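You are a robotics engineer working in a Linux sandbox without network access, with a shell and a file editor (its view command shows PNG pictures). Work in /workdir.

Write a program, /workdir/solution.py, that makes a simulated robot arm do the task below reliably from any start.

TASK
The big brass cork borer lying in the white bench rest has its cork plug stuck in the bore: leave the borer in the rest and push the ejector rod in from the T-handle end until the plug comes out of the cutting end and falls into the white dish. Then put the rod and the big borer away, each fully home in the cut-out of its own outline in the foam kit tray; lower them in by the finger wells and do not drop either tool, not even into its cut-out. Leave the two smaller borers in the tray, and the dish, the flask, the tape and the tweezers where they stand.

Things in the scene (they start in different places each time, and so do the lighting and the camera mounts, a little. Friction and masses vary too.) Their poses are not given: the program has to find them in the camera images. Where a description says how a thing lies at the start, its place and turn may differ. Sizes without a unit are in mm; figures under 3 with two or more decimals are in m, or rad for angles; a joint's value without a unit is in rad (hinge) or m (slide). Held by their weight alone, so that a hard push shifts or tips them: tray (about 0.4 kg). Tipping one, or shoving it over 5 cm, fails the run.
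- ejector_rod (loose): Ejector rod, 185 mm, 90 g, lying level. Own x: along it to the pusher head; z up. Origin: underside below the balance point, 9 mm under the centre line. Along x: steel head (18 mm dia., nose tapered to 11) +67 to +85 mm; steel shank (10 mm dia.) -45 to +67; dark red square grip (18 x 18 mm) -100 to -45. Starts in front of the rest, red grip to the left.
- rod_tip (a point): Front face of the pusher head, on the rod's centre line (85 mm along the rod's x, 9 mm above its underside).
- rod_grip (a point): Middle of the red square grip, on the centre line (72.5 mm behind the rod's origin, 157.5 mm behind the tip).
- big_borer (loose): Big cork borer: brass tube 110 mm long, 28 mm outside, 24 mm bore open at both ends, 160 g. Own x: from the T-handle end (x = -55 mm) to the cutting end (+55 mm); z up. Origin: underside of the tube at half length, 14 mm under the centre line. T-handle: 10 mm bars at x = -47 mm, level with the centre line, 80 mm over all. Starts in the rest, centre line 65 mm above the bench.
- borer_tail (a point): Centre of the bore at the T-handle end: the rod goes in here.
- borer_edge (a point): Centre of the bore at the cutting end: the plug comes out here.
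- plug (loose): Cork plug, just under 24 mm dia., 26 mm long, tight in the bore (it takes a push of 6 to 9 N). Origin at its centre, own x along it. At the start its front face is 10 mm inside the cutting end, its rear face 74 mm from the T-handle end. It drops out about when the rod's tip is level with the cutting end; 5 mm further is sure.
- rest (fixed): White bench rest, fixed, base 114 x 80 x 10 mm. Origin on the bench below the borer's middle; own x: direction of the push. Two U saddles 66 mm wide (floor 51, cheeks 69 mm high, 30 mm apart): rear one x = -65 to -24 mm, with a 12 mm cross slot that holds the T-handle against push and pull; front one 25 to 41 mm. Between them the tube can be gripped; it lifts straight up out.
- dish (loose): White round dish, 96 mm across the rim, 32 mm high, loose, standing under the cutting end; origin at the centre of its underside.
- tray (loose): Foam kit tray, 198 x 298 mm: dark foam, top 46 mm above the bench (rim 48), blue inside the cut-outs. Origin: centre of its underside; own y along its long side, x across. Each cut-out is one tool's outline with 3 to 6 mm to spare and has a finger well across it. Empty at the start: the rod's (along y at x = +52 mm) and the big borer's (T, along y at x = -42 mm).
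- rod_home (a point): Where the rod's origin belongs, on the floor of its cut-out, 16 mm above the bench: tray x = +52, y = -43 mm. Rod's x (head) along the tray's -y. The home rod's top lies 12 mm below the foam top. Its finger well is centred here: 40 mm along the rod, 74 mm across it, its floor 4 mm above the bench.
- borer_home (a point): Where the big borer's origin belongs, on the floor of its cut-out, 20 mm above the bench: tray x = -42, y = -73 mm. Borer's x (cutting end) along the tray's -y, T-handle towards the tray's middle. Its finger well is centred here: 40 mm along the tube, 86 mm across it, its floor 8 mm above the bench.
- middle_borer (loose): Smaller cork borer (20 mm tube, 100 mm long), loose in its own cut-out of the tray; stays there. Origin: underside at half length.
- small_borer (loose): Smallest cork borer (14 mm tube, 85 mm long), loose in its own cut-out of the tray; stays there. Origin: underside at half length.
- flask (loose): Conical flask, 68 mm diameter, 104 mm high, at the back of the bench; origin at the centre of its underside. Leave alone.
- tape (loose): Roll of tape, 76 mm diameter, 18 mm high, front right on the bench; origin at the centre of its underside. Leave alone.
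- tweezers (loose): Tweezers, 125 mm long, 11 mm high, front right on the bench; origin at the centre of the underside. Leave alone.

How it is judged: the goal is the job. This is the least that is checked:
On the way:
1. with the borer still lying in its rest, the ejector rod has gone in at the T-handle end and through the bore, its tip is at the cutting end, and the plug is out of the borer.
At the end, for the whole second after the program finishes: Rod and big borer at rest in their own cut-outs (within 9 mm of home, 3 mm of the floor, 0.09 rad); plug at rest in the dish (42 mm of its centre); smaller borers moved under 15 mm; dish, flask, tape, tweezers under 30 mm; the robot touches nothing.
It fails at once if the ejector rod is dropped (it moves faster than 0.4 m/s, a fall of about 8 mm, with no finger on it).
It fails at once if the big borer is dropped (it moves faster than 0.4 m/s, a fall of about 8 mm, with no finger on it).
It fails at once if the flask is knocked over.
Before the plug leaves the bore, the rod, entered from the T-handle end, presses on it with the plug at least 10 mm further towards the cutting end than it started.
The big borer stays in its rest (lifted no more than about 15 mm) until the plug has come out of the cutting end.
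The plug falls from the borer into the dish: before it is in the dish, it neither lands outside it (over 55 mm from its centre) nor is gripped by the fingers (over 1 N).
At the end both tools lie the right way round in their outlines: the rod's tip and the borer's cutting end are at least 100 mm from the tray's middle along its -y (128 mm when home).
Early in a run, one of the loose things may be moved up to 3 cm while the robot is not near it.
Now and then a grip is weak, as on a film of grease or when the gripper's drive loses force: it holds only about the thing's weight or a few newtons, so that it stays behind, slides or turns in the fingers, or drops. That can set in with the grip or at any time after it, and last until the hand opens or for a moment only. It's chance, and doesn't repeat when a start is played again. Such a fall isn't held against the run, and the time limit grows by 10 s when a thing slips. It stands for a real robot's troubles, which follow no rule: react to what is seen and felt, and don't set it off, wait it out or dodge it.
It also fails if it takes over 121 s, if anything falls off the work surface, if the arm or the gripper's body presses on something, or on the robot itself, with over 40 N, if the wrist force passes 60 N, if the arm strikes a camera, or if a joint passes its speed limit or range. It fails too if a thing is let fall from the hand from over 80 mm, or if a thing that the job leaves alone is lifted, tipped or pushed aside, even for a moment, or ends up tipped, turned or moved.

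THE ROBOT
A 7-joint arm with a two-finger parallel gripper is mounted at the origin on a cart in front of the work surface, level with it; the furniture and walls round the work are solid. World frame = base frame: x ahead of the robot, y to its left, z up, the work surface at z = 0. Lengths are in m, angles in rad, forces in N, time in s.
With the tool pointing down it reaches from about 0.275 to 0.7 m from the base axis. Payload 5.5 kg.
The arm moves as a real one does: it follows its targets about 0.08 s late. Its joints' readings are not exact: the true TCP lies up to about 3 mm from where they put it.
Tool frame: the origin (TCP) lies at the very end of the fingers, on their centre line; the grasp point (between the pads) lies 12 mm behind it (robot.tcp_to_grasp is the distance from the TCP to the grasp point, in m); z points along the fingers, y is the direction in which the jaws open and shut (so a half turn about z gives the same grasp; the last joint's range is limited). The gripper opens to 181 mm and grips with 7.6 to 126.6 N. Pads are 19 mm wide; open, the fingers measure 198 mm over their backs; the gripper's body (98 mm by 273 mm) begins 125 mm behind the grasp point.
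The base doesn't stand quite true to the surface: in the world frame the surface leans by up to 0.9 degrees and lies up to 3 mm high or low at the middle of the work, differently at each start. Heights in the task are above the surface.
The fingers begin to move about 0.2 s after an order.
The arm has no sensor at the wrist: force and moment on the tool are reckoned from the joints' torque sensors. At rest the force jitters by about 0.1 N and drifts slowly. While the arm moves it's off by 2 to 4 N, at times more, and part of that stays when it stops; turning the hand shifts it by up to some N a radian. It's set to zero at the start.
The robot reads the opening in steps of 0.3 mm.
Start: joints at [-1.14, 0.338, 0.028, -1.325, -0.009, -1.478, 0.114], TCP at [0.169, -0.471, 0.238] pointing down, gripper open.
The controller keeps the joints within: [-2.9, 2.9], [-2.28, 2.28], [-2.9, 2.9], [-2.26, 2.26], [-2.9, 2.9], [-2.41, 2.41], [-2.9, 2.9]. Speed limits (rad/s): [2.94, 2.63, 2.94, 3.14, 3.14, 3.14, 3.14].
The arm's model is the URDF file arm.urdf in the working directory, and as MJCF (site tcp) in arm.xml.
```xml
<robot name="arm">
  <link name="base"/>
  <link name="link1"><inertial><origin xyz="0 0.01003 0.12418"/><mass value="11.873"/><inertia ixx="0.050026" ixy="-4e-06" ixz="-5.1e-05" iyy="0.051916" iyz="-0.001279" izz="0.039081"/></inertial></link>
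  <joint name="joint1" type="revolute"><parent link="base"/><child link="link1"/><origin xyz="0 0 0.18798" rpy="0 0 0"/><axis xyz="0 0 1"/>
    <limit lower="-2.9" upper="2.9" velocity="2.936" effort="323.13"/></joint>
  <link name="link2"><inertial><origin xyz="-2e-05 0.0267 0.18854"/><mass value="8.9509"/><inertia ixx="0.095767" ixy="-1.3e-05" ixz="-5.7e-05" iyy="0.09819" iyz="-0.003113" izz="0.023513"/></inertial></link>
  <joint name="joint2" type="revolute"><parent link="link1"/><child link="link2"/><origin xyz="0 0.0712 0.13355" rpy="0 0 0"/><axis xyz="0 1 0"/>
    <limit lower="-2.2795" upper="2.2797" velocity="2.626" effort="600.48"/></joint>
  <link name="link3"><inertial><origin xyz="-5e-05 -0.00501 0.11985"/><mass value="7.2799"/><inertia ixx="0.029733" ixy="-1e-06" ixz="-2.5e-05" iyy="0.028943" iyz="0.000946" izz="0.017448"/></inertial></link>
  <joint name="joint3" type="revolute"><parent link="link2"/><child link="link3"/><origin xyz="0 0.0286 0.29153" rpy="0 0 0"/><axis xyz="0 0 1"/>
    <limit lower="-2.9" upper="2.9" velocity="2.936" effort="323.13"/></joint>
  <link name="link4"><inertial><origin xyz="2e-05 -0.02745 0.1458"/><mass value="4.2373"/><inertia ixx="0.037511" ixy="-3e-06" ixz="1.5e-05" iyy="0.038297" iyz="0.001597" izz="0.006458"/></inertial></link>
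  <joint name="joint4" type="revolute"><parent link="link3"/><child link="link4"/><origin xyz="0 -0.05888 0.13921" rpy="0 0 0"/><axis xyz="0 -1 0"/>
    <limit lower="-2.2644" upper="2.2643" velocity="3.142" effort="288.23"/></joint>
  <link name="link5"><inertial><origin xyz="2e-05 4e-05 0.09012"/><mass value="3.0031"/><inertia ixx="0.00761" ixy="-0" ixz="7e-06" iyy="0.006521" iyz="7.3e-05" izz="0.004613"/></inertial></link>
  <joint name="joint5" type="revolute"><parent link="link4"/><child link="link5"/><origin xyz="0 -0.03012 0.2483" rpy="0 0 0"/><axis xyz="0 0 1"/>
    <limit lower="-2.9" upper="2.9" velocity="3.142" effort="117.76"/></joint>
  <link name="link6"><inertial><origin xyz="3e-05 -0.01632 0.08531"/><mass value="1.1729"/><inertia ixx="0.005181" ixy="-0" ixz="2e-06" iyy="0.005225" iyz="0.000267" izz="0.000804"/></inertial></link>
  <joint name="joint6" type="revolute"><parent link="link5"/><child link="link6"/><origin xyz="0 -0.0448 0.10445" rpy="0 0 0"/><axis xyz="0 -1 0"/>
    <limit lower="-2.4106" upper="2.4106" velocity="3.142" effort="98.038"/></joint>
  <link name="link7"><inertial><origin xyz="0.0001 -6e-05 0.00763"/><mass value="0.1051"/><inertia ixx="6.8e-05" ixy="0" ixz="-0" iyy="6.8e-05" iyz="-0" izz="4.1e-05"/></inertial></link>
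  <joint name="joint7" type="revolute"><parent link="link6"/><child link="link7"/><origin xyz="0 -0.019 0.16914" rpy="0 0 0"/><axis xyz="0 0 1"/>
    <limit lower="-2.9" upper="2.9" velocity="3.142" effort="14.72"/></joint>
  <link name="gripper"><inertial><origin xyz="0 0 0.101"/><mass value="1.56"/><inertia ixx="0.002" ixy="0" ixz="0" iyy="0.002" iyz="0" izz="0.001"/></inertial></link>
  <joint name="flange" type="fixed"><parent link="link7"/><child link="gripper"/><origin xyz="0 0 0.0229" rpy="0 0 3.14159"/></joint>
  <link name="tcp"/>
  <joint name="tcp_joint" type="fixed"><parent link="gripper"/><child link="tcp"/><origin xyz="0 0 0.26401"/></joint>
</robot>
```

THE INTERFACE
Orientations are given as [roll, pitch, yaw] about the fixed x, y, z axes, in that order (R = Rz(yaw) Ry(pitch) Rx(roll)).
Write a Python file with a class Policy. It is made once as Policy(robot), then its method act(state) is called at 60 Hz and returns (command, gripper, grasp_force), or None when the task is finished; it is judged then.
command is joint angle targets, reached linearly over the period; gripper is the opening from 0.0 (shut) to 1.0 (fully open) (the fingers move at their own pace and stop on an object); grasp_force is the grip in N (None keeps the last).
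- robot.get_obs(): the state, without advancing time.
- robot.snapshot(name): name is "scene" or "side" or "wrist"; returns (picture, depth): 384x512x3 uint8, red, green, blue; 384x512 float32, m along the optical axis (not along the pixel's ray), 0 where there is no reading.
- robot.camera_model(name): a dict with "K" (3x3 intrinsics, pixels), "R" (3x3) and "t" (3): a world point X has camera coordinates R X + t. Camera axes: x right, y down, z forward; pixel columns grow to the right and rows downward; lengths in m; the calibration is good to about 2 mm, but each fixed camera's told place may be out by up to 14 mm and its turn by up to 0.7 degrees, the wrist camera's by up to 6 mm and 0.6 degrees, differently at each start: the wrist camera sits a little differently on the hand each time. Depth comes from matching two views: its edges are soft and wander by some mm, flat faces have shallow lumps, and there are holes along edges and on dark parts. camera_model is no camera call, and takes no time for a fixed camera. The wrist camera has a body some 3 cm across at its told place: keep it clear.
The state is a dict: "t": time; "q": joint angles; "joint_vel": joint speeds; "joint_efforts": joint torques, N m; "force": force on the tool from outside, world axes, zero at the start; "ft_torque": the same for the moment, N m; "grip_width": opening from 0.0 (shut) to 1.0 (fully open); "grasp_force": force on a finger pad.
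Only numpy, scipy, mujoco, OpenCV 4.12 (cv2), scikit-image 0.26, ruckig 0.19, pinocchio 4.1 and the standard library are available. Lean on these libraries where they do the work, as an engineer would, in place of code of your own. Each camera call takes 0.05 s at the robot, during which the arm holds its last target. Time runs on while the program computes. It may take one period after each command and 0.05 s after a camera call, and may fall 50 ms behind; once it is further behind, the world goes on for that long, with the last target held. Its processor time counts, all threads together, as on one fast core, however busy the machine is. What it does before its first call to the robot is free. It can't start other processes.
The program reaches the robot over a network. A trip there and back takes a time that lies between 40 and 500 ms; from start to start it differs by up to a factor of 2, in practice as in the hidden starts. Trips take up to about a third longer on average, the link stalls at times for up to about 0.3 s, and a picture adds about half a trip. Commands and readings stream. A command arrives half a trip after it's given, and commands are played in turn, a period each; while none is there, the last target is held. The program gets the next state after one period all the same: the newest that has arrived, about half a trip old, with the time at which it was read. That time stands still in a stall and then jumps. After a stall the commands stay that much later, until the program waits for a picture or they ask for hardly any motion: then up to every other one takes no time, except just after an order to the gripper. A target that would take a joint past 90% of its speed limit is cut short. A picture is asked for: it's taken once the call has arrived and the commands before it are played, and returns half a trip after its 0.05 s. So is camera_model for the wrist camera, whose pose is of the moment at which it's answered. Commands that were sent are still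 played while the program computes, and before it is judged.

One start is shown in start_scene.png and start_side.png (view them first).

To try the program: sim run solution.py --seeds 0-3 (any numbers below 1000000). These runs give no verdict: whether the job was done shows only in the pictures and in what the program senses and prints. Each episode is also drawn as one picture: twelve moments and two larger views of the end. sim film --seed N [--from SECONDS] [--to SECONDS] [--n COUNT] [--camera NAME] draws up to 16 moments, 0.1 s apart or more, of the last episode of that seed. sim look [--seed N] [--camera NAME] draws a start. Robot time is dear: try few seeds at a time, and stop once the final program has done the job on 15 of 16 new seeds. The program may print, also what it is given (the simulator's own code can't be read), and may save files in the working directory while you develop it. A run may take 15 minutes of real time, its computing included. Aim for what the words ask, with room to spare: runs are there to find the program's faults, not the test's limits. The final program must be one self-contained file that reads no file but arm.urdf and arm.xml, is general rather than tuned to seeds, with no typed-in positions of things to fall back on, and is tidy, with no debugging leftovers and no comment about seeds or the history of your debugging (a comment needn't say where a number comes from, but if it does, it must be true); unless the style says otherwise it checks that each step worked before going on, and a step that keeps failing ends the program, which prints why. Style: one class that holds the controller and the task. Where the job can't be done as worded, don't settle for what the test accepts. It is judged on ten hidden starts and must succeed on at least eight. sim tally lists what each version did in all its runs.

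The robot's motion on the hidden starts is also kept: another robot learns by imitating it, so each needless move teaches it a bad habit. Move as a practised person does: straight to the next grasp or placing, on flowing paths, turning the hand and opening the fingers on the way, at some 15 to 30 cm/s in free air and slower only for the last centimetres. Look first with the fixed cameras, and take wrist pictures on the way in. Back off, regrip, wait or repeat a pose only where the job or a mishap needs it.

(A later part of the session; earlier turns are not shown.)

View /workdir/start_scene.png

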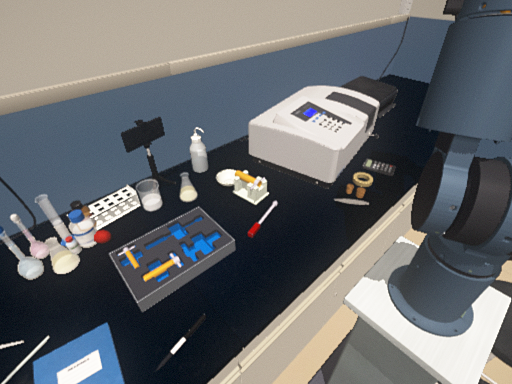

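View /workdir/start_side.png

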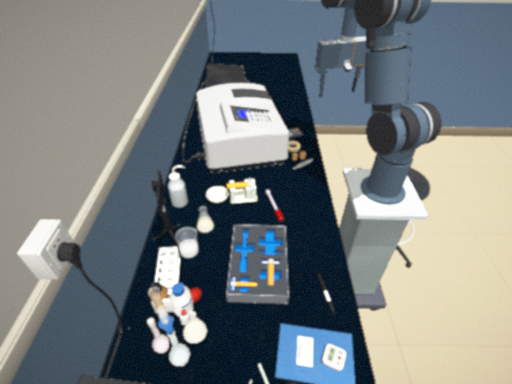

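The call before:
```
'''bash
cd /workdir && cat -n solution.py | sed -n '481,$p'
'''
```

```text
   481	        places = places[self.reachable(places) & (self.headroom(places[:, None] + shape) > CLEARANCE)]
   482	        if not len(places):
   483	            raise RuntimeError("there is no place to look from")
   484	
   485	        corners = self.apply(turn, margin * np.array([(1, 1, 0), (1, -1, 0), (-1, 1, 0), (-1, -1, 0)]))
   486	        points = ((targets[:, None] + corners).reshape(-1, 3) - places[:, None]) @ turn[:3, :3]
   487	        eye = self.mount[:3, 3]
   488	        at_tips, at_body = (eye + (points - eye) * (eye[2] - z) / (eye[2] - points[..., 2:])
   489	                            for z in (0.0, BODY_EDGE))
   490	        hidden = (at_body[..., 0] < BODY_FRONT + 0.003) | ((at_tips[..., 0] < FINGER_FRONT) & (abs(at_tips[..., 1]) < 0.06))
   491	        in_picture = self.project(SimpleNamespace(camera=self.mount, k=self.wrist_k), points)[2]
   492	        cost = (np.linalg.norm(places - self.hand[:3, 3], axis=1) + 1.5 * np.linalg.norm(places - next_pose[:3, 3], axis=1)
   493	                + 0.1 * np.sum(hidden | ~in_picture, axis=1))
   494	        turn[:3, 3] = places[cost.argmin()]
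   495	        ways = self.rise(min(0.085, turn[2, 3]))
   496	        yield from self.go(ways + self.route(ways[-1][0], turn))
   497	        return (yield from self.look())
   498	
   499	    # ---------------------------------------------------------------- the map of the bench
   500	
   501	    def draw_map(self):
   502	        """Heights of what stands on the bench, widened by how unsure its place is."""
   503	        things = self.things
   504	        centres = np.dstack([*np.indices(MAP_SHAPE) + 0.5]) * MAP_CELL + MAP_CORNER
   505	        boxes = [(self.tray.pose, -TRAY_HALF - 0.04, TRAY_HALF + 0.04, TRAY_RIM)]
   506	        if self.rest is not None:
   507	            boxes.append((self.rest, (REST_REAR - 0.012, -0.052), (BORE_END + 0.01, 0.052), BORE_HEIGHT + 0.014))
   508	        heights = np.zeros(MAP_SHAPE, np.float32)
   509	        for pose, low, high, top in boxes:
   510	            flat = (things[:, :2] - pose[:2, 3]) @ pose[:2, :2]
   511	            own = np.all((flat > np.subtract(low, 0.015)) & (flat < np.add(high, 0.015)), axis=1)
   512	            things = things[~own | (things[:, 2] > top + 0.015)]
   513	        np.maximum.at(heights, self.cells(things), np.maximum(things[:, 2], 0.015))
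   514	        heights = cv2.dilate(heights, cv2.getStructuringElement(cv2.MORPH_ELLIPSE, (5, 5)))
   515	        for pose, low, high, top in boxes:
   516	            flat = (centres - pose[:2, 3]) @ pose[:2, :2]
   517	            heights = np.maximum(heights, top * np.all((flat > low) & (flat < high), axis=-1))
   518	        self.heights = heights
   519	        self.room = MAP_CELL * ndimage.distance_transform_edt((heights == 0) & (centres[..., 0] > BENCH_FRONT))
   520	
   521	    @staticmethod
   522	    def cells(points):
   523	        index = np.clip(((points[..., :2] - MAP_CORNER) / MAP_CELL).astype(int), 0, np.subtract(MAP_SHAPE, 1))
   524	        return index[..., 0], index[..., 1]
   525	
   526	    def headroom(self, points):
   527	        """How far the lowest of each set of points is above the things under it."""
   528	        return (points[..., 2] - self.heights[self.cells(points)] - self.bench_height(points)).min(axis=-1)
   529	
   530	    def outline(self):
   531	        """Points on the underside of the hand and of what it holds."""
   532	        parts = [FINGER_TIPS, BODY_UNDERSIDE]
   533	        if self.held is not None:
   534	            parts.append(self.apply(self.held, self.in_hand.underside))
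   535	        return np.vstack(parts)
   536	
   537	    @staticmethod
   538	    def reachable(places):
   539	        """Whether an upright hand at these places has its wrist at a fair distance from the shoulder."""
   540	        distance = np.hypot(np.hypot(places[..., 0], places[..., 1]), places[..., 2] + WRIST_OVER_SHOULDER)
   541	        return (distance > 0.36) & (distance < 0.755)
   542	
   543	    def choose_lean(self, poses):
   544	        """The least sideways lean at which the hand's body clears tall things in `poses(lean)`."""
   545	        def room(lean):
   546	            return min(CLEARANCE, *(self.headroom(self.apply(pose, BODY_UNDERSIDE)) for pose in poses(lean)))
   547	        return max(sorted(np.linspace(-MAX_LEAN, MAX_LEAN, 9), key=abs), key=room)
   548	
   549	    def free_spot(self, tool, now):
   550	        """A pose near `now` in which the tool can lie on the bench and be gripped again."""
   551	        grid = np.mgrid[-0.3:0.301:0.015, -0.3:0.301:0.015, 0:1].reshape(3, -1).T
   552	        places = grid + now[:3, 3] * (1, 1, 0)
   553	        places[:, 2] = self.bench_height(places)
   554	        hand = self.apply(np.linalg.inv(self.held), (0, 0, 0)) * (1, 0, 0)
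   555	        best = (np.inf, None)
   556	        for turned in (0.0, -0.5, -1.0, -1.5):
   557	            yaw = self.angles(now)[2] + turned
   558	            turn = self.frame(angles=(0, 0, yaw))
   559	            free = self.room[self.cells(places[:, None] + self.apply(turn, tool.underside))].min(axis=1) > 0.022
   560	            for grip in (hand, (0, 0, 0)):
   561	                free &= self.headroom(places[:, None] + self.apply(turn, BODY_UNDERSIDE + grip)) > CLEARANCE
   562	                free &= self.reachable(places + self.apply(turn, grip))
   563	            travel = np.linalg.norm((places + self.apply(turn, hand) - self.apply(now, hand))[:, :2], axis=1)
   564	            cost = np.where(free, travel + 0.03 * abs(turned), np.inf)
   565	            if cost.min() < best[0]:
   566	                best = (cost.min(), self.on_bench(places[cost.argmin()], tool.radius, yaw))
   567	        if best[1] is None:
   568	            raise RuntimeError(f"there is no free place for the {tool.name}")
   569	        return best[1]
   570	
   571	    def lift_off(self):
   572	        """Ways that lift the held tool straight out of the rest or a cut-out."""
   573	        lift = np.clip(BORE_HEIGHT + 0.035 - (self.hand @ self.held)[2, 3], 0.0, 0.035)
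   574	        return [(self.raised(self.hand, min(lift, 0.008)), FINE), (self.raised(self.hand, lift), NEAR)]
   575	
   576	    def land(self, pose, speed=NEAR):
   577	        """The last ways down to a pose, ever slower so that the servos don't overshoot it."""
   578	        return [(self.raised(pose, 0.012), speed), (self.raised(pose, 0.004), FINE), (pose, CREEP)]
   579	
   580	    def rise(self, height=0.1):
   581	        """Ways that draw the open fingers straight up from whatever they are beside."""
   582	        lift = max(0.0, height - self.hand[2, 3])
   583	        return [(self.raised(self.hand, min(lift, 0.02)), NEAR), (self.raised(self.hand, lift), FREE)]
   584	
   585	    def route(self, start, goal, pivot=(0, 0, 0)):
   586	        """Ways from start to goal: a straight line, pulled taut over whatever stands under it."""
   587	        poses = self.between(start, goal, pivot, 25)
   588	        points = np.array([self.apply(pose, self.outline()) for pose in poses])
   589	        # What starts beside a tall thing, within the map's margin, leaves it sideways.
   590	        leaving = np.linalg.norm((points - points[0])[..., :2], axis=-1) < 0.025
   591	        points[leaving & (self.heights[self.cells(points[0])] > 0.11), 2] = np.inf
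   592	        lifts = np.maximum(0.0, CLEARANCE - self.headroom(points))
   593	        hull = []
   594	        for i, lift in enumerate(lifts):
   595	            while len(hull) > 1 and ((lifts[hull[-1]] - lifts[hull[-2]]) * (i - hull[-2])
   596	                                     <= (lift - lifts[hull[-2]]) * (hull[-1] - hull[-2])):
   597	                hull.pop()
   598	            hull.append(i)
   599	        ways = [(self.raised(poses[i], lifts[i]), FREE) for i in hull[1:]]
   600	        if lifts[0] > 0:
   601	            ways.insert(0, (self.raised(start, lifts[0] + 0.008), BRISK))
   602	        return ways + [(goal, BRISK)]
   603	
   604	    # ---------------------------------------------------------------- motion
   605	
   606	    def go(self, ways):
   607	        """A move of the empty hand through free air."""
   608	        if not (yield from self.move(ways)):
   609	            raise RuntimeError("the hand ran into something")
   610	
   611	    def move(self, ways, pivot=(0, 0, 0), limit=15.0):
   612	        """Follow (pose, speed) ways in one flowing motion, the hand's `pivot` on straight lines.
   613	
   614	        Returns false if the held tool is lost, or, after backing off, if the force on the hand
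   615	        jumps by more than `limit`. (Its reading drifts by as much while the hand turns.)
   616	        """
   617	        path = self.plan(ways, pivot)
   618	        self.recall_integrator()
   619	        forces, done = [], True
   620	        for i, self.q in enumerate(path):
   621	            yield
   622	            forces.append(self.state["force"])
   623	            recent = forces[STALE_STATES:][-RATE // 2:]
   624	            if recent and np.linalg.norm(recent[-1] - recent[0]) > limit:
   625	                reached = np.linalg.norm(path[:i + 1] - self.state["q"], axis=1).argmin()
   626	                steps = np.linspace(i, max(0, reached - 8), max(4, (i - reached) // 2))
   627	            elif self.held is not None and self.jaws() < self.in_hand.width - 0.0025:
   628	                steps = np.minimum(i + np.cumsum(np.linspace(0.9, 0, 8)), len(path) - 1)
   629	                self.in_hand.last, self.held = self.forward(self.state["q"]) @ self.held, None
   630	            else:
   631	                continue
   632	            done = False
   633	            for step in steps:
   634	                self.q = np.array([np.interp(step, np.arange(len(path)), joint) for joint in path.T])
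   635	                yield
   636	            break
   637	        self.hand = self.forward(self.q)
   638	        self.still_since = self.state["t"]
   639	        if not done:
   640	            yield from self.wait(0.5)
   641	        return done
   642	
   643	    def plan(self, ways, pivot):
   644	        """Joint targets, one a period: the ways at their speeds, with the corners smoothed."""
   645	        start, joints, times = self.hand, [self.q], [0.0]
   646	        for goal, speed in ways:
   647	            distance = max(np.linalg.norm(self.apply(goal, p) - self.apply(start, p)) for p in (pivot, (0, 0, 0)))
   648	            angle = Rotation.from_matrix(start[:3, :3].T @ goal[:3, :3]).magnitude()
   649	            count = 1 + int(max(distance / 0.015, angle / 0.06))
   650	            period = max(distance / speed, angle / (TURN * speed / FREE), 1e-4) / count
   651	            for pose in self.between(start, goal, pivot, count + 1)[1:]:
   652	                joints.append(self.inverse(pose, joints[-1]))
   653	                times.append(times[-1] + max(period, abs(joints[-1] - joints[-2]).max() / JOINT_SPEED))
   654	            start = goal
   655	        window = np.hanning(int(BLEND * RATE))
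   656	        clock = np.arange(-len(window) + 2, times[-1] * RATE + len(window) - 1) / RATE
   657	        return np.stack([np.convolve(np.interp(clock, times, joint), window / window.sum(), "valid")
   658	                         for joint in np.transpose(joints)], axis=1)
   659	
   660	    def between(self, start, goal, pivot, count):
   661	        ends = [np.r_[self.apply(pose, pivot), self.angles(pose)[:2], self.joint_yaw(pose)] for pose in (start, goal)]
   662	        steps = np.linspace(*ends, count)
   663	        poses = np.tile(np.eye(4), (count, 1, 1))
   664	        poses[:, :3, :3] = Rotation.from_euler("xyz", steps[:, 3:]).as_matrix()
   665	        poses[:, :3, 3] = steps[:, :3] - poses[:, :3, :3] @ pivot
   666	        return poses
   667	
   668	    def inverse(self, hand, q):
   669	        """Joint angles for a hand pose, close to `q`, with the elbow kept up."""
   670	        jacobian = np.zeros((7, 7))
   671	        jacobian[6, 2] = 1
   672	        q3 = 0.9 * q[2]
   673	        for _ in range(8):
   674	            now = self.forward(q)
   675	            error = np.r_[hand[:3, 3] - now[:3, 3],
   676	                          Rotation.from_matrix(hand[:3, :3] @ now[:3, :3].T).as_rotvec(), q3 - q[2]]
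   677	            if abs(error).max() < 3e-5:
   678	                break
   679	            mujoco.mj_comPos(self.model, self.data)
   680	            mujoco.mj_jacSite(self.model, self.data, jacobian[:3], jacobian[3:6], self.model.site("tcp").id)
   681	            q = q + np.linalg.solve(jacobian.T @ jacobian + 1e-6 * np.eye(7), jacobian.T @ error)
   682	        if abs(error).max() > 1e-3 or np.any(abs(q) > self.model.jnt_range[:, 1] - 0.02):
   683	            raise RuntimeError("a pose is out of the arm's reach")
   684	        return q
   685	
   686	    def feed_forward(self):
   687	        """The offset to the joint targets that cancels the servos' friction and inertia."""
   688	        speed = (self.q - self.q_before) * RATE
   689	        self.heading = np.where(abs(speed) > 0.002, np.sign(speed), self.heading)
   690	        friction = self.heading * JOINT_FRICTION - abs(self.heading) * self.integrator
   691	        inertia = np.clip(JOINT_INERTIA * (speed - self.speed_before) * RATE, -0.015, 0.015)
   692	        self.integrator += friction * np.exp(-(speed / INTEGRATOR_SPEED) ** 2) / (INTEGRATOR_TIME * RATE)
   693	        self.q_before, self.speed_before = self.q, speed
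   694	        return friction + inertia
   695	
   696	    def recall_integrator(self):
   697	        """Account for what the servos' integrators gathered while the arm stood stuck."""
   698	        rested = self.state["t"] - self.still_since
   699	        if rested > 0.4:
   700	            gathered = (self.q - self.state["q"]) * rested / INTEGRATOR_TIME
   701	            self.integrator = np.clip(self.integrator + gathered, -JOINT_FRICTION, JOINT_FRICTION)
   702	
   703	    def wait(self, seconds, until=lambda: False):
   704	        for _ in range(int(seconds * RATE)):
   705	            if until():
   706	                return
   707	            yield
   708	
   709	    def jaws(self):
   710	        return self.state["grip_width"] * JAW_SPAN
   711	
   712	    # ---------------------------------------------------------------- cameras
   713	
   714	    def calibrate(self):
   715	        """Find how the wrist camera sits on the hand from the open fingers and the body."""
   716	        told = self.robot.camera_model("wrist")
   717	        self.wrist_k = told["K"]
   718	        self.mount = np.linalg.inv(self.hand) @ self.camera_pose(told)
   719	        view = self.wrist_view()
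   720	        seen = self.apply(np.linalg.inv(view.hand), view.points[view.depth > 0])
   721	        x, y, z = seen.T
   722	        body = seen[(z > BODY_EDGE + 0.012) & (abs(x - BODY_FRONT) < 0.01)][::11]
   723	        fingers = seen[(z > 0.02) & (z < 0.055) & (abs(abs(y) - JAW_SPAN / 2) < 0.018)]
< truncated lines 244-373 >
...ew.rgb, -1, 0)
   854	        tubes = []
   855	        for warmth in (0.25, 0.12):  # brass is pale when the picture is exposed for the dark bench
   856	            is_brass = (green - blue > 0.6 * warmth * red) & (red - blue > warmth * red) & (red > 60)
   857	            for blob in sorted(self.blobs(view, is_brass), key=lambda blob: -blob.area):
   858	                new = all(np.linalg.norm(blob.middle - tube.middle) > 0.008 for tube in tubes)
   859	                if new and 0.055 < blob.length < 0.135 and blob.width < 0.6 * blob.length:
   860	                    tubes.append(blob)
   861	        return [self.frame(tube.middle - (0, 0, 0.01), (0, -np.arcsin(z), np.arctan2(y, x)))
   862	                @ self.frame((-BRASS_MIDDLE, 0, 0)) for tube in tubes for x, y, z in (tube.axis, -tube.axis)]
   863	
   864	    def guess_tray(self, view, around, reach, yaws):
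   865	        """Rough pose of the tray: the best match of its blue cut-outs in a top-down picture."""
   866	        cell, half = 0.004, 0.17
   867	        grid = np.arange(-reach - half, reach + half, cell)
   868	        x, y = np.meshgrid(around[0] + grid, around[1] + grid, indexing="ij")
   869	        level = self.bench_height(around) + FOAM_TOP - DARK_BAND
   870	        pixels = self.project(view, np.dstack([x, y, np.full_like(x, level)]))[0]
   871	        height = self.sample(view.points[..., 2].astype(np.float32), pixels) - self.bench_height(around)
   872	        is_blue = self.sample(view.rgb @ np.float32(BLUE), pixels) > 40
   873	        evidence = np.float32(is_blue & (height > 0.003) & (height < FOAM_TOP))
   874	        evidence -= ~is_blue & (abs(height - FOAM_TOP) < 0.008)
   875	        middle = (np.array(self.tray.pattern.shape) - 1) / 2
   876	        best = (-np.inf, None)
   877	        for yaw in yaws:
   878	            turn = cv2.getRotationMatrix2D(middle, np.degrees(yaw), 1)
   879	            pattern = cv2.warpAffine(self.tray.pattern, turn, self.tray.pattern.shape)
   880	            scores = cv2.matchTemplate(evidence, pattern, cv2.TM_CCORR)
   881	            i, j = np.unravel_index(scores.argmax(), scores.shape)
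   882	            if scores[i, j] > best[0]:
   883	                place = np.array([x[i, j], y[i, j]]) + cell * middle
   884	                best = (scores[i, j], self.on_bench(place, 0, yaw))
   885	        return best[1]
   886	
   887	    # ---------------------------------------------------------------- model fitting
   888	
   889	    def fit(self, view, thing, guess, slack):
   890	        """Fit a thing's model from a guess that is good to `slack` (m and rad, in its own axes).
   891	
   892	        Returns the pose and the share of the model's visible parts that agree with the view.
   893	        """
   894	        pose = guess
   895	        for reach in (0.008, 0.006, 0.004, 0.003, 0.002, 0.002):
   896	            reach = min(reach, max(0.002, 2 * max(slack[:3])))
   897	            rows = [self.match_edges(view, pose, thing.edges, reach),
   898	                    self.match_faces(view, pose, thing.faces)]
   899	            for tolerance in (reach / 2, reach / 4):
   900	                moved = self.improve(pose, rows, tolerance, guess, slack)
   901	                step = np.linalg.inv(pose) @ moved
   902	                rows = [(p, n, gap - np.sum(n * (self.apply(step, p) - p), axis=1)) for p, n, gap in rows]
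   903	                pose = moved
   904	        shares = [np.sum(abs(gap) < 0.0013) / (0.85 * len(gap) + 0.15 * len(part))
   905	                  for (_, _, gap), part in zip(rows, (thing.edges, thing.faces))]
   906	        return pose, min(shares)
   907	
   908	    def match_edges(self, view, pose, edges, reach):
   909	        """For each visible model edge: its place, outward normal and gap to the colour edge."""
   910	        points, tangents, outwards, halves, colours = (edges[:, i:i + 3] for i in range(0, 15, 3))
   911	        eye = self.apply(np.linalg.inv(pose), view.camera[:3, 3])
   912	        normals = np.cross(tangents, points - eye)
   913	        normals *= (np.sign(np.sum(normals * outwards, axis=1)) / np.linalg.norm(normals, axis=1))[:, None]
   914	        points = points + normals * (edges[:, 15] + np.sum(halves * abs(normals), axis=1))[:, None]
   915	        pixels, depth, inside = self.project(view, self.apply(pose, points))
   916	        visible = inside & (self.sample(view.nearest, pixels) > depth - 0.022)
   917	
   918	        step = np.median(depth) / view.k[0, 0] / 2
   919	        offsets = step * np.arange(-int(reach / step) - 3, int(reach / step) + 4)
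   920	        lines = self.apply(pose, points[:, None] + offsets[:, None] * normals[:, None])
   921	        pixels, _, inside = self.project(view, lines)
   922	        profile = np.einsum("ijk,ik->ij", self.sample(view.rgb, pixels, cv2.INTER_LINEAR), colours)
   923	        fall = (profile[:, :-4] - profile[:, 4:]) * (inside[:, :-4] & inside[:, 4:])
   924	        either_way = np.all(colours == GREY, axis=1)[:, None]
   925	        fall = np.where(either_way, np.maximum(fall, -0.6 * fall), fall)
   926	        offsets = offsets[2:-2]
   927	        peak = 1 + (fall * np.exp(-0.5 * (offsets / reach) ** 2))[:, 1:-1].argmax(axis=1)
   928	        before, top, after = (fall[np.arange(len(peak)), peak + i] for i in (-1, 0, 1))
   929	        gaps = offsets[peak] + step * np.clip(
   930	            0.5 * (after - before) / np.maximum(2 * top - before - after, 1e-3), -1, 1)
   931	        gaps[top < 5] = 1.0
   932	        return points[visible], normals[visible], gaps[visible]
   933	
   934	    def match_faces(self, view, pose, faces):
   935	        """For each visible model face point: its place, normal and gap to the depth picture."""
   936	        points, normals = faces[:, :3], faces[:, 3:]
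   937	        rays = points - self.apply(np.linalg.inv(pose), view.camera[:3, 3])
   938	        pixels, depth, inside = self.project(view, self.apply(pose, points))
   939	        seen = self.sample(view.smooth, pixels)
   940	        facing = np.sum(rays * normals, axis=1)
   941	        visible = inside & (seen > depth - 0.022) & (facing < -0.6 * np.linalg.norm(rays, axis=1))
   942	        return points[visible], normals[visible], (facing * (seen / depth - 1))[visible]
   943	
   944	    def improve(self, pose, rows, tolerance, prior, slack):
   945	        """One robust Gauss-Newton step that closes the point-to-plane gaps in `rows`."""
   946	        points, normals, gaps = (np.concatenate(part) for part in zip(*rows))
   947	        jacobian = np.c_[normals, np.cross(points, normals)]
   948	        weighted = jacobian / (1 + (gaps / tolerance) ** 2)[:, None] ** 2 / 0.0015 ** 2
   949	        back = np.linalg.inv(pose) @ prior
   950	        pull = np.r_[back[:3, 3], Rotation.from_matrix(back[:3, :3]).as_rotvec()]
   951	        stiffness = 1 / np.square(slack)
   952	        step = np.linalg.solve(weighted.T @ jacobian + np.diag(stiffness), weighted.T @ gaps + stiffness * pull)
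   953	        return pose @ self.frame(step[:3], step[3:])
   954	
   955	    # ---------------------------------------------------------------- models of the things
   956	
   957	    @staticmethod
   958	    def edges(points, tangent, outward, colour, radius=0.0, half=(0, 0, 0)):
   959	        """Outline samples of a body that reaches `radius` plus a box `half` out from the points."""
   960	        return np.array([[*point, *tangent, *outward, *half, *colour, radius] for point in points])
   961	
   962	    def flanks(self, xs, colour, **size):
   963	        return np.vstack([self.edges([(x, 0, 0) for x in xs], (1, 0, 0), (0, side, 0), colour, **size)
   964	                          for side in (-1, 1)])
   965	
   966	    def ends(self, x, way, ys, colour, height):
   967	        return self.edges([(x, y, 0) for y in ys], (0, 1, 0), (way, 0, 0), colour, half=(0, 0, height))
   968	
   969	    def make_rod(self):
   970	        shank, grip = np.arange(-0.04, 0.063, 0.004), np.arange(-0.095, -0.048, 0.004)
   971	        beside_shank = (-0.0075, -0.007, -0.0065, 0.0065, 0.007, 0.0075)
   972	        edges = [self.flanks(shank, GREY, radius=0.005),
   973	                 self.flanks(grip, RED, half=(0, 0.009, 0.009)),
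   974	                 self.flanks((0.071, 0.073, 0.075), GREY, radius=0.009),
   975	                 self.edges([(-0.097, y, 0.009) for y in np.linspace(-0.006, 0.006, 10)], (0, 1, 0), (1, 0, 0), BAND),
   976	                 self.edges([(ROD_RED_FRONT, y, 0.009) for y in beside_shank], (0, 1, 0), (-1, 0, 0), BAND),
   977	                 self.ends(0.069, -1, beside_shank[::2], GREY, 0.0055),
   978	                 self.ends(ROD_TIP, 1, np.linspace(-0.003, 0.003, 7), GREY, 0.005)]
   979	        faces = [(x, 0, 0.005, 0, 0, 1) for x in np.arange(-0.038, 0.061, 0.002)]
   980	        faces += [(x, y, 0.009, 0, 0, 1) for x in grip for y in (-0.004, 0, 0.004)]
   981	        return SimpleNamespace(
   982	            name="rod", edges=np.vstack(edges), faces=np.array(faces), guess=self.guess_rod,
   983	            axis=(-0.1, ROD_TIP), radius=0.009, width=0.01, balance=0.0, sink=0.007,
   984	            underside=np.array([(x, 0, -0.009) for x in np.linspace(-0.1, ROD_TIP, 14)]),
   985	            pose=None, last=None, seen=None, askew=False,
   986	            home=self.frame((0.052, -0.043, 0.025), (0, 0, -np.pi / 2)))
   987	
   988	    def make_borer(self):
   989	        tube = np.arange(-0.036, 0.047, 0.003)
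   990	        bars = np.r_[np.arange(-0.037, -0.018, 0.002), np.arange(0.019, 0.038, 0.002)]
   991	        edges = [self.flanks(tube, BRASS, radius=0.014),
   992	                 self.ends(BORE_END, 1, np.linspace(-0.005, 0.005, 9), BRASS, 0.012),
   993	                 self.edges([(-0.04, 0.014 * np.sin(a), 0.014 * np.cos(a)) for a in np.linspace(-0.6, 0.6, 11)],
   994	                            (0, 1, 0), (-1, 0, 0), BRASS)]
   995	        faces = [(x, 0.014 * np.sin(a), 0.014 * np.cos(a), 0, np.sin(a), np.cos(a))
   996	                 for x in (*np.arange(-0.051, -0.04, 0.002), *tube[::2]) for a in (-0.4, 0, 0.4)]
   997	        faces += [(-0.047, y, 0.005, 0, 0, 1) for y in bars]
   998	        return SimpleNamespace(
   999	            name="borer", edges=np.vstack(edges), faces=np.array(faces), guess=self.guess_borer,
  1000	            axis=(-BORE_END, BORE_END), radius=0.014, width=0.028, balance=-0.005, sink=0.01,
  1001	            underside=np.array([(x, y, -0.014) for x in np.linspace(-BORE_END, BORE_END, 9) for y in (-0.01, 0.01)]
  1002	                               + [(-0.047, y, -0.005) for y in (-0.04, 0.04)]),
  1003	            pose=None, last=None, seen=None, askew=False,
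  1004	            home=self.frame((-0.042, -0.073, 0.034), (0, 0, -np.pi / 2)))
  1005	
  1006	    def make_tray(self):
  1007	        """The outlines of the two empty cut-outs, the foam round them, and a pattern of both."""
  1008	        def distance_to_cuts(points):
  1009	            x, y = points[..., 0], points[..., 1]
  1010	            return np.min([np.max([x0 - x, x - x1, y0 - y, y - y1], axis=0) for x0, x1, y0, y1 in CUT_OUTS], axis=0)
  1011	
  1012	        edges, z = [], FOAM_TOP - DARK_BAND / 2
  1013	        for x0, x1, y0, y1 in CUT_OUTS:
  1014	            xs, ys = np.arange(x0 + 0.005, x1 - 0.004, 0.004), np.arange(y0 + 0.005, y1 - 0.004, 0.004)
  1015	            walls = [([(x, y, z) for x in xs], (1, 0, 0), (0, side, 0)) for y, side in ((y0, -1), (y1, 1))]
  1016	            walls += [([(x, y, z) for y in ys], (0, 1, 0), (side, 0, 0)) for x, side in ((x0, -1), (x1, 1))]
  1017	            edges += [self.edges(*wall, BLUE, half=(0, 0, -DARK_BAND / 2)) for wall in walls]
  1018	        edges = np.vstack(edges)
  1019	        edges = edges[distance_to_cuts(edges[:, :3] + 0.004 * edges[:, 6:9]) > 0.0035]
  1020	        grid = np.dstack([*np.mgrid[-42:43, -42:43] * 0.004, np.full((85, 85), FOAM_TOP)])
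  1021	        distance = distance_to_cuts(grid)
  1022	        foam = (distance > 0.005) & np.all(abs(grid[..., :2]) < TRAY_HALF - 0.008, axis=-1)
  1023	        foam &= (grid[..., 1] < -0.004) | ((grid[..., 0] > 0.01) & (grid[..., 1] < 0.07))
  1024	        faces = grid[::2, ::2][foam[::2, ::2]]
  1025	        return SimpleNamespace(edges=edges, faces=np.c_[faces, np.tile((0, 0, 1), (len(faces), 1))],
  1026	                               pattern=np.float32((distance < 0) - 0.6 * foam), pose=None)
  1027	
  1028	    # ---------------------------------------------------------------- geometry
  1029	
  1030	    @staticmethod
  1031	    def frame(place=(0, 0, 0), angles=(0, 0, 0)):
  1032	        pose = np.eye(4)
  1033	        pose[:3, :3] = Rotation.from_euler("xyz", angles).as_matrix()
  1034	        pose[:3, 3] = place
  1035	        return pose
  1036	
  1037	    @staticmethod
  1038	    def angles(pose):
  1039	        return Rotation.from_matrix(pose[:3, :3]).as_euler("xyz")
  1040	
  1041	    def joint_yaw(self, pose):
  1042	        """A pose's yaw, unwrapped about the direction from the base as the last joint needs it."""
  1043	        bearing = np.arctan2(pose[1, 3], pose[0, 3])
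  1044	        return bearing + (self.angles(pose)[2] - bearing + np.pi) % (2 * np.pi) - np.pi
  1045	
  1046	    def half_turn(self, pose):
  1047	        """The half turn, or none, that keeps a hand lined up with `pose` in the last joint's range."""
  1048	        return np.pi * (abs(self.joint_yaw(pose) - np.arctan2(pose[1, 3], pose[0, 3])) > 2.6)
  1049	
  1050	    @staticmethod
  1051	    def raised(pose, height):
  1052	        pose = pose.copy()
  1053	        pose[2, 3] += height
  1054	        return pose
  1055	
  1056	    @staticmethod
  1057	    def apply(pose, points):
  1058	        return np.asarray(points) @ pose[:3, :3].T + pose[:3, 3]
  1059	
  1060	    @staticmethod
  1061	    def camera_pose(told):
  1062	        pose = np.eye(4)
  1063	        pose[:3, :3], pose[:3, 3] = told["R"].T, -told["R"].T @ told["t"]
  1064	        return pose
  1065	
  1066	    def bench_height(self, place):
  1067	        normal, origin = self.bench[:3, 2], self.bench[:3, 3]
  1068	        return origin[2] - (np.asarray(place)[..., :2] - origin[:2]) @ normal[:2] / normal[2]
  1069	
  1070	    def on_bench(self, place, height, yaw):
  1071	        """A pose parallel to the bench, `height` above it."""
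  1072	        pose = self.bench @ self.frame(angles=(0, 0, yaw))
  1073	        pose[:3, 3] = (place[0], place[1], self.bench_height(place) + height)
  1074	        return pose
  1075	
  1076	    def forward(self, q):
  1077	        self.data.qpos[:] = q
  1078	        mujoco.mj_kinematics(self.model, self.data)
  1079	        hand = np.eye(4)
  1080	        hand[:3, :3] = self.data.site("tcp").xmat.reshape(3, 3) @ TOOL_TO_HAND
  1081	        hand[:3, 3] = self.data.site("tcp").xpos
  1082	        return hand
```

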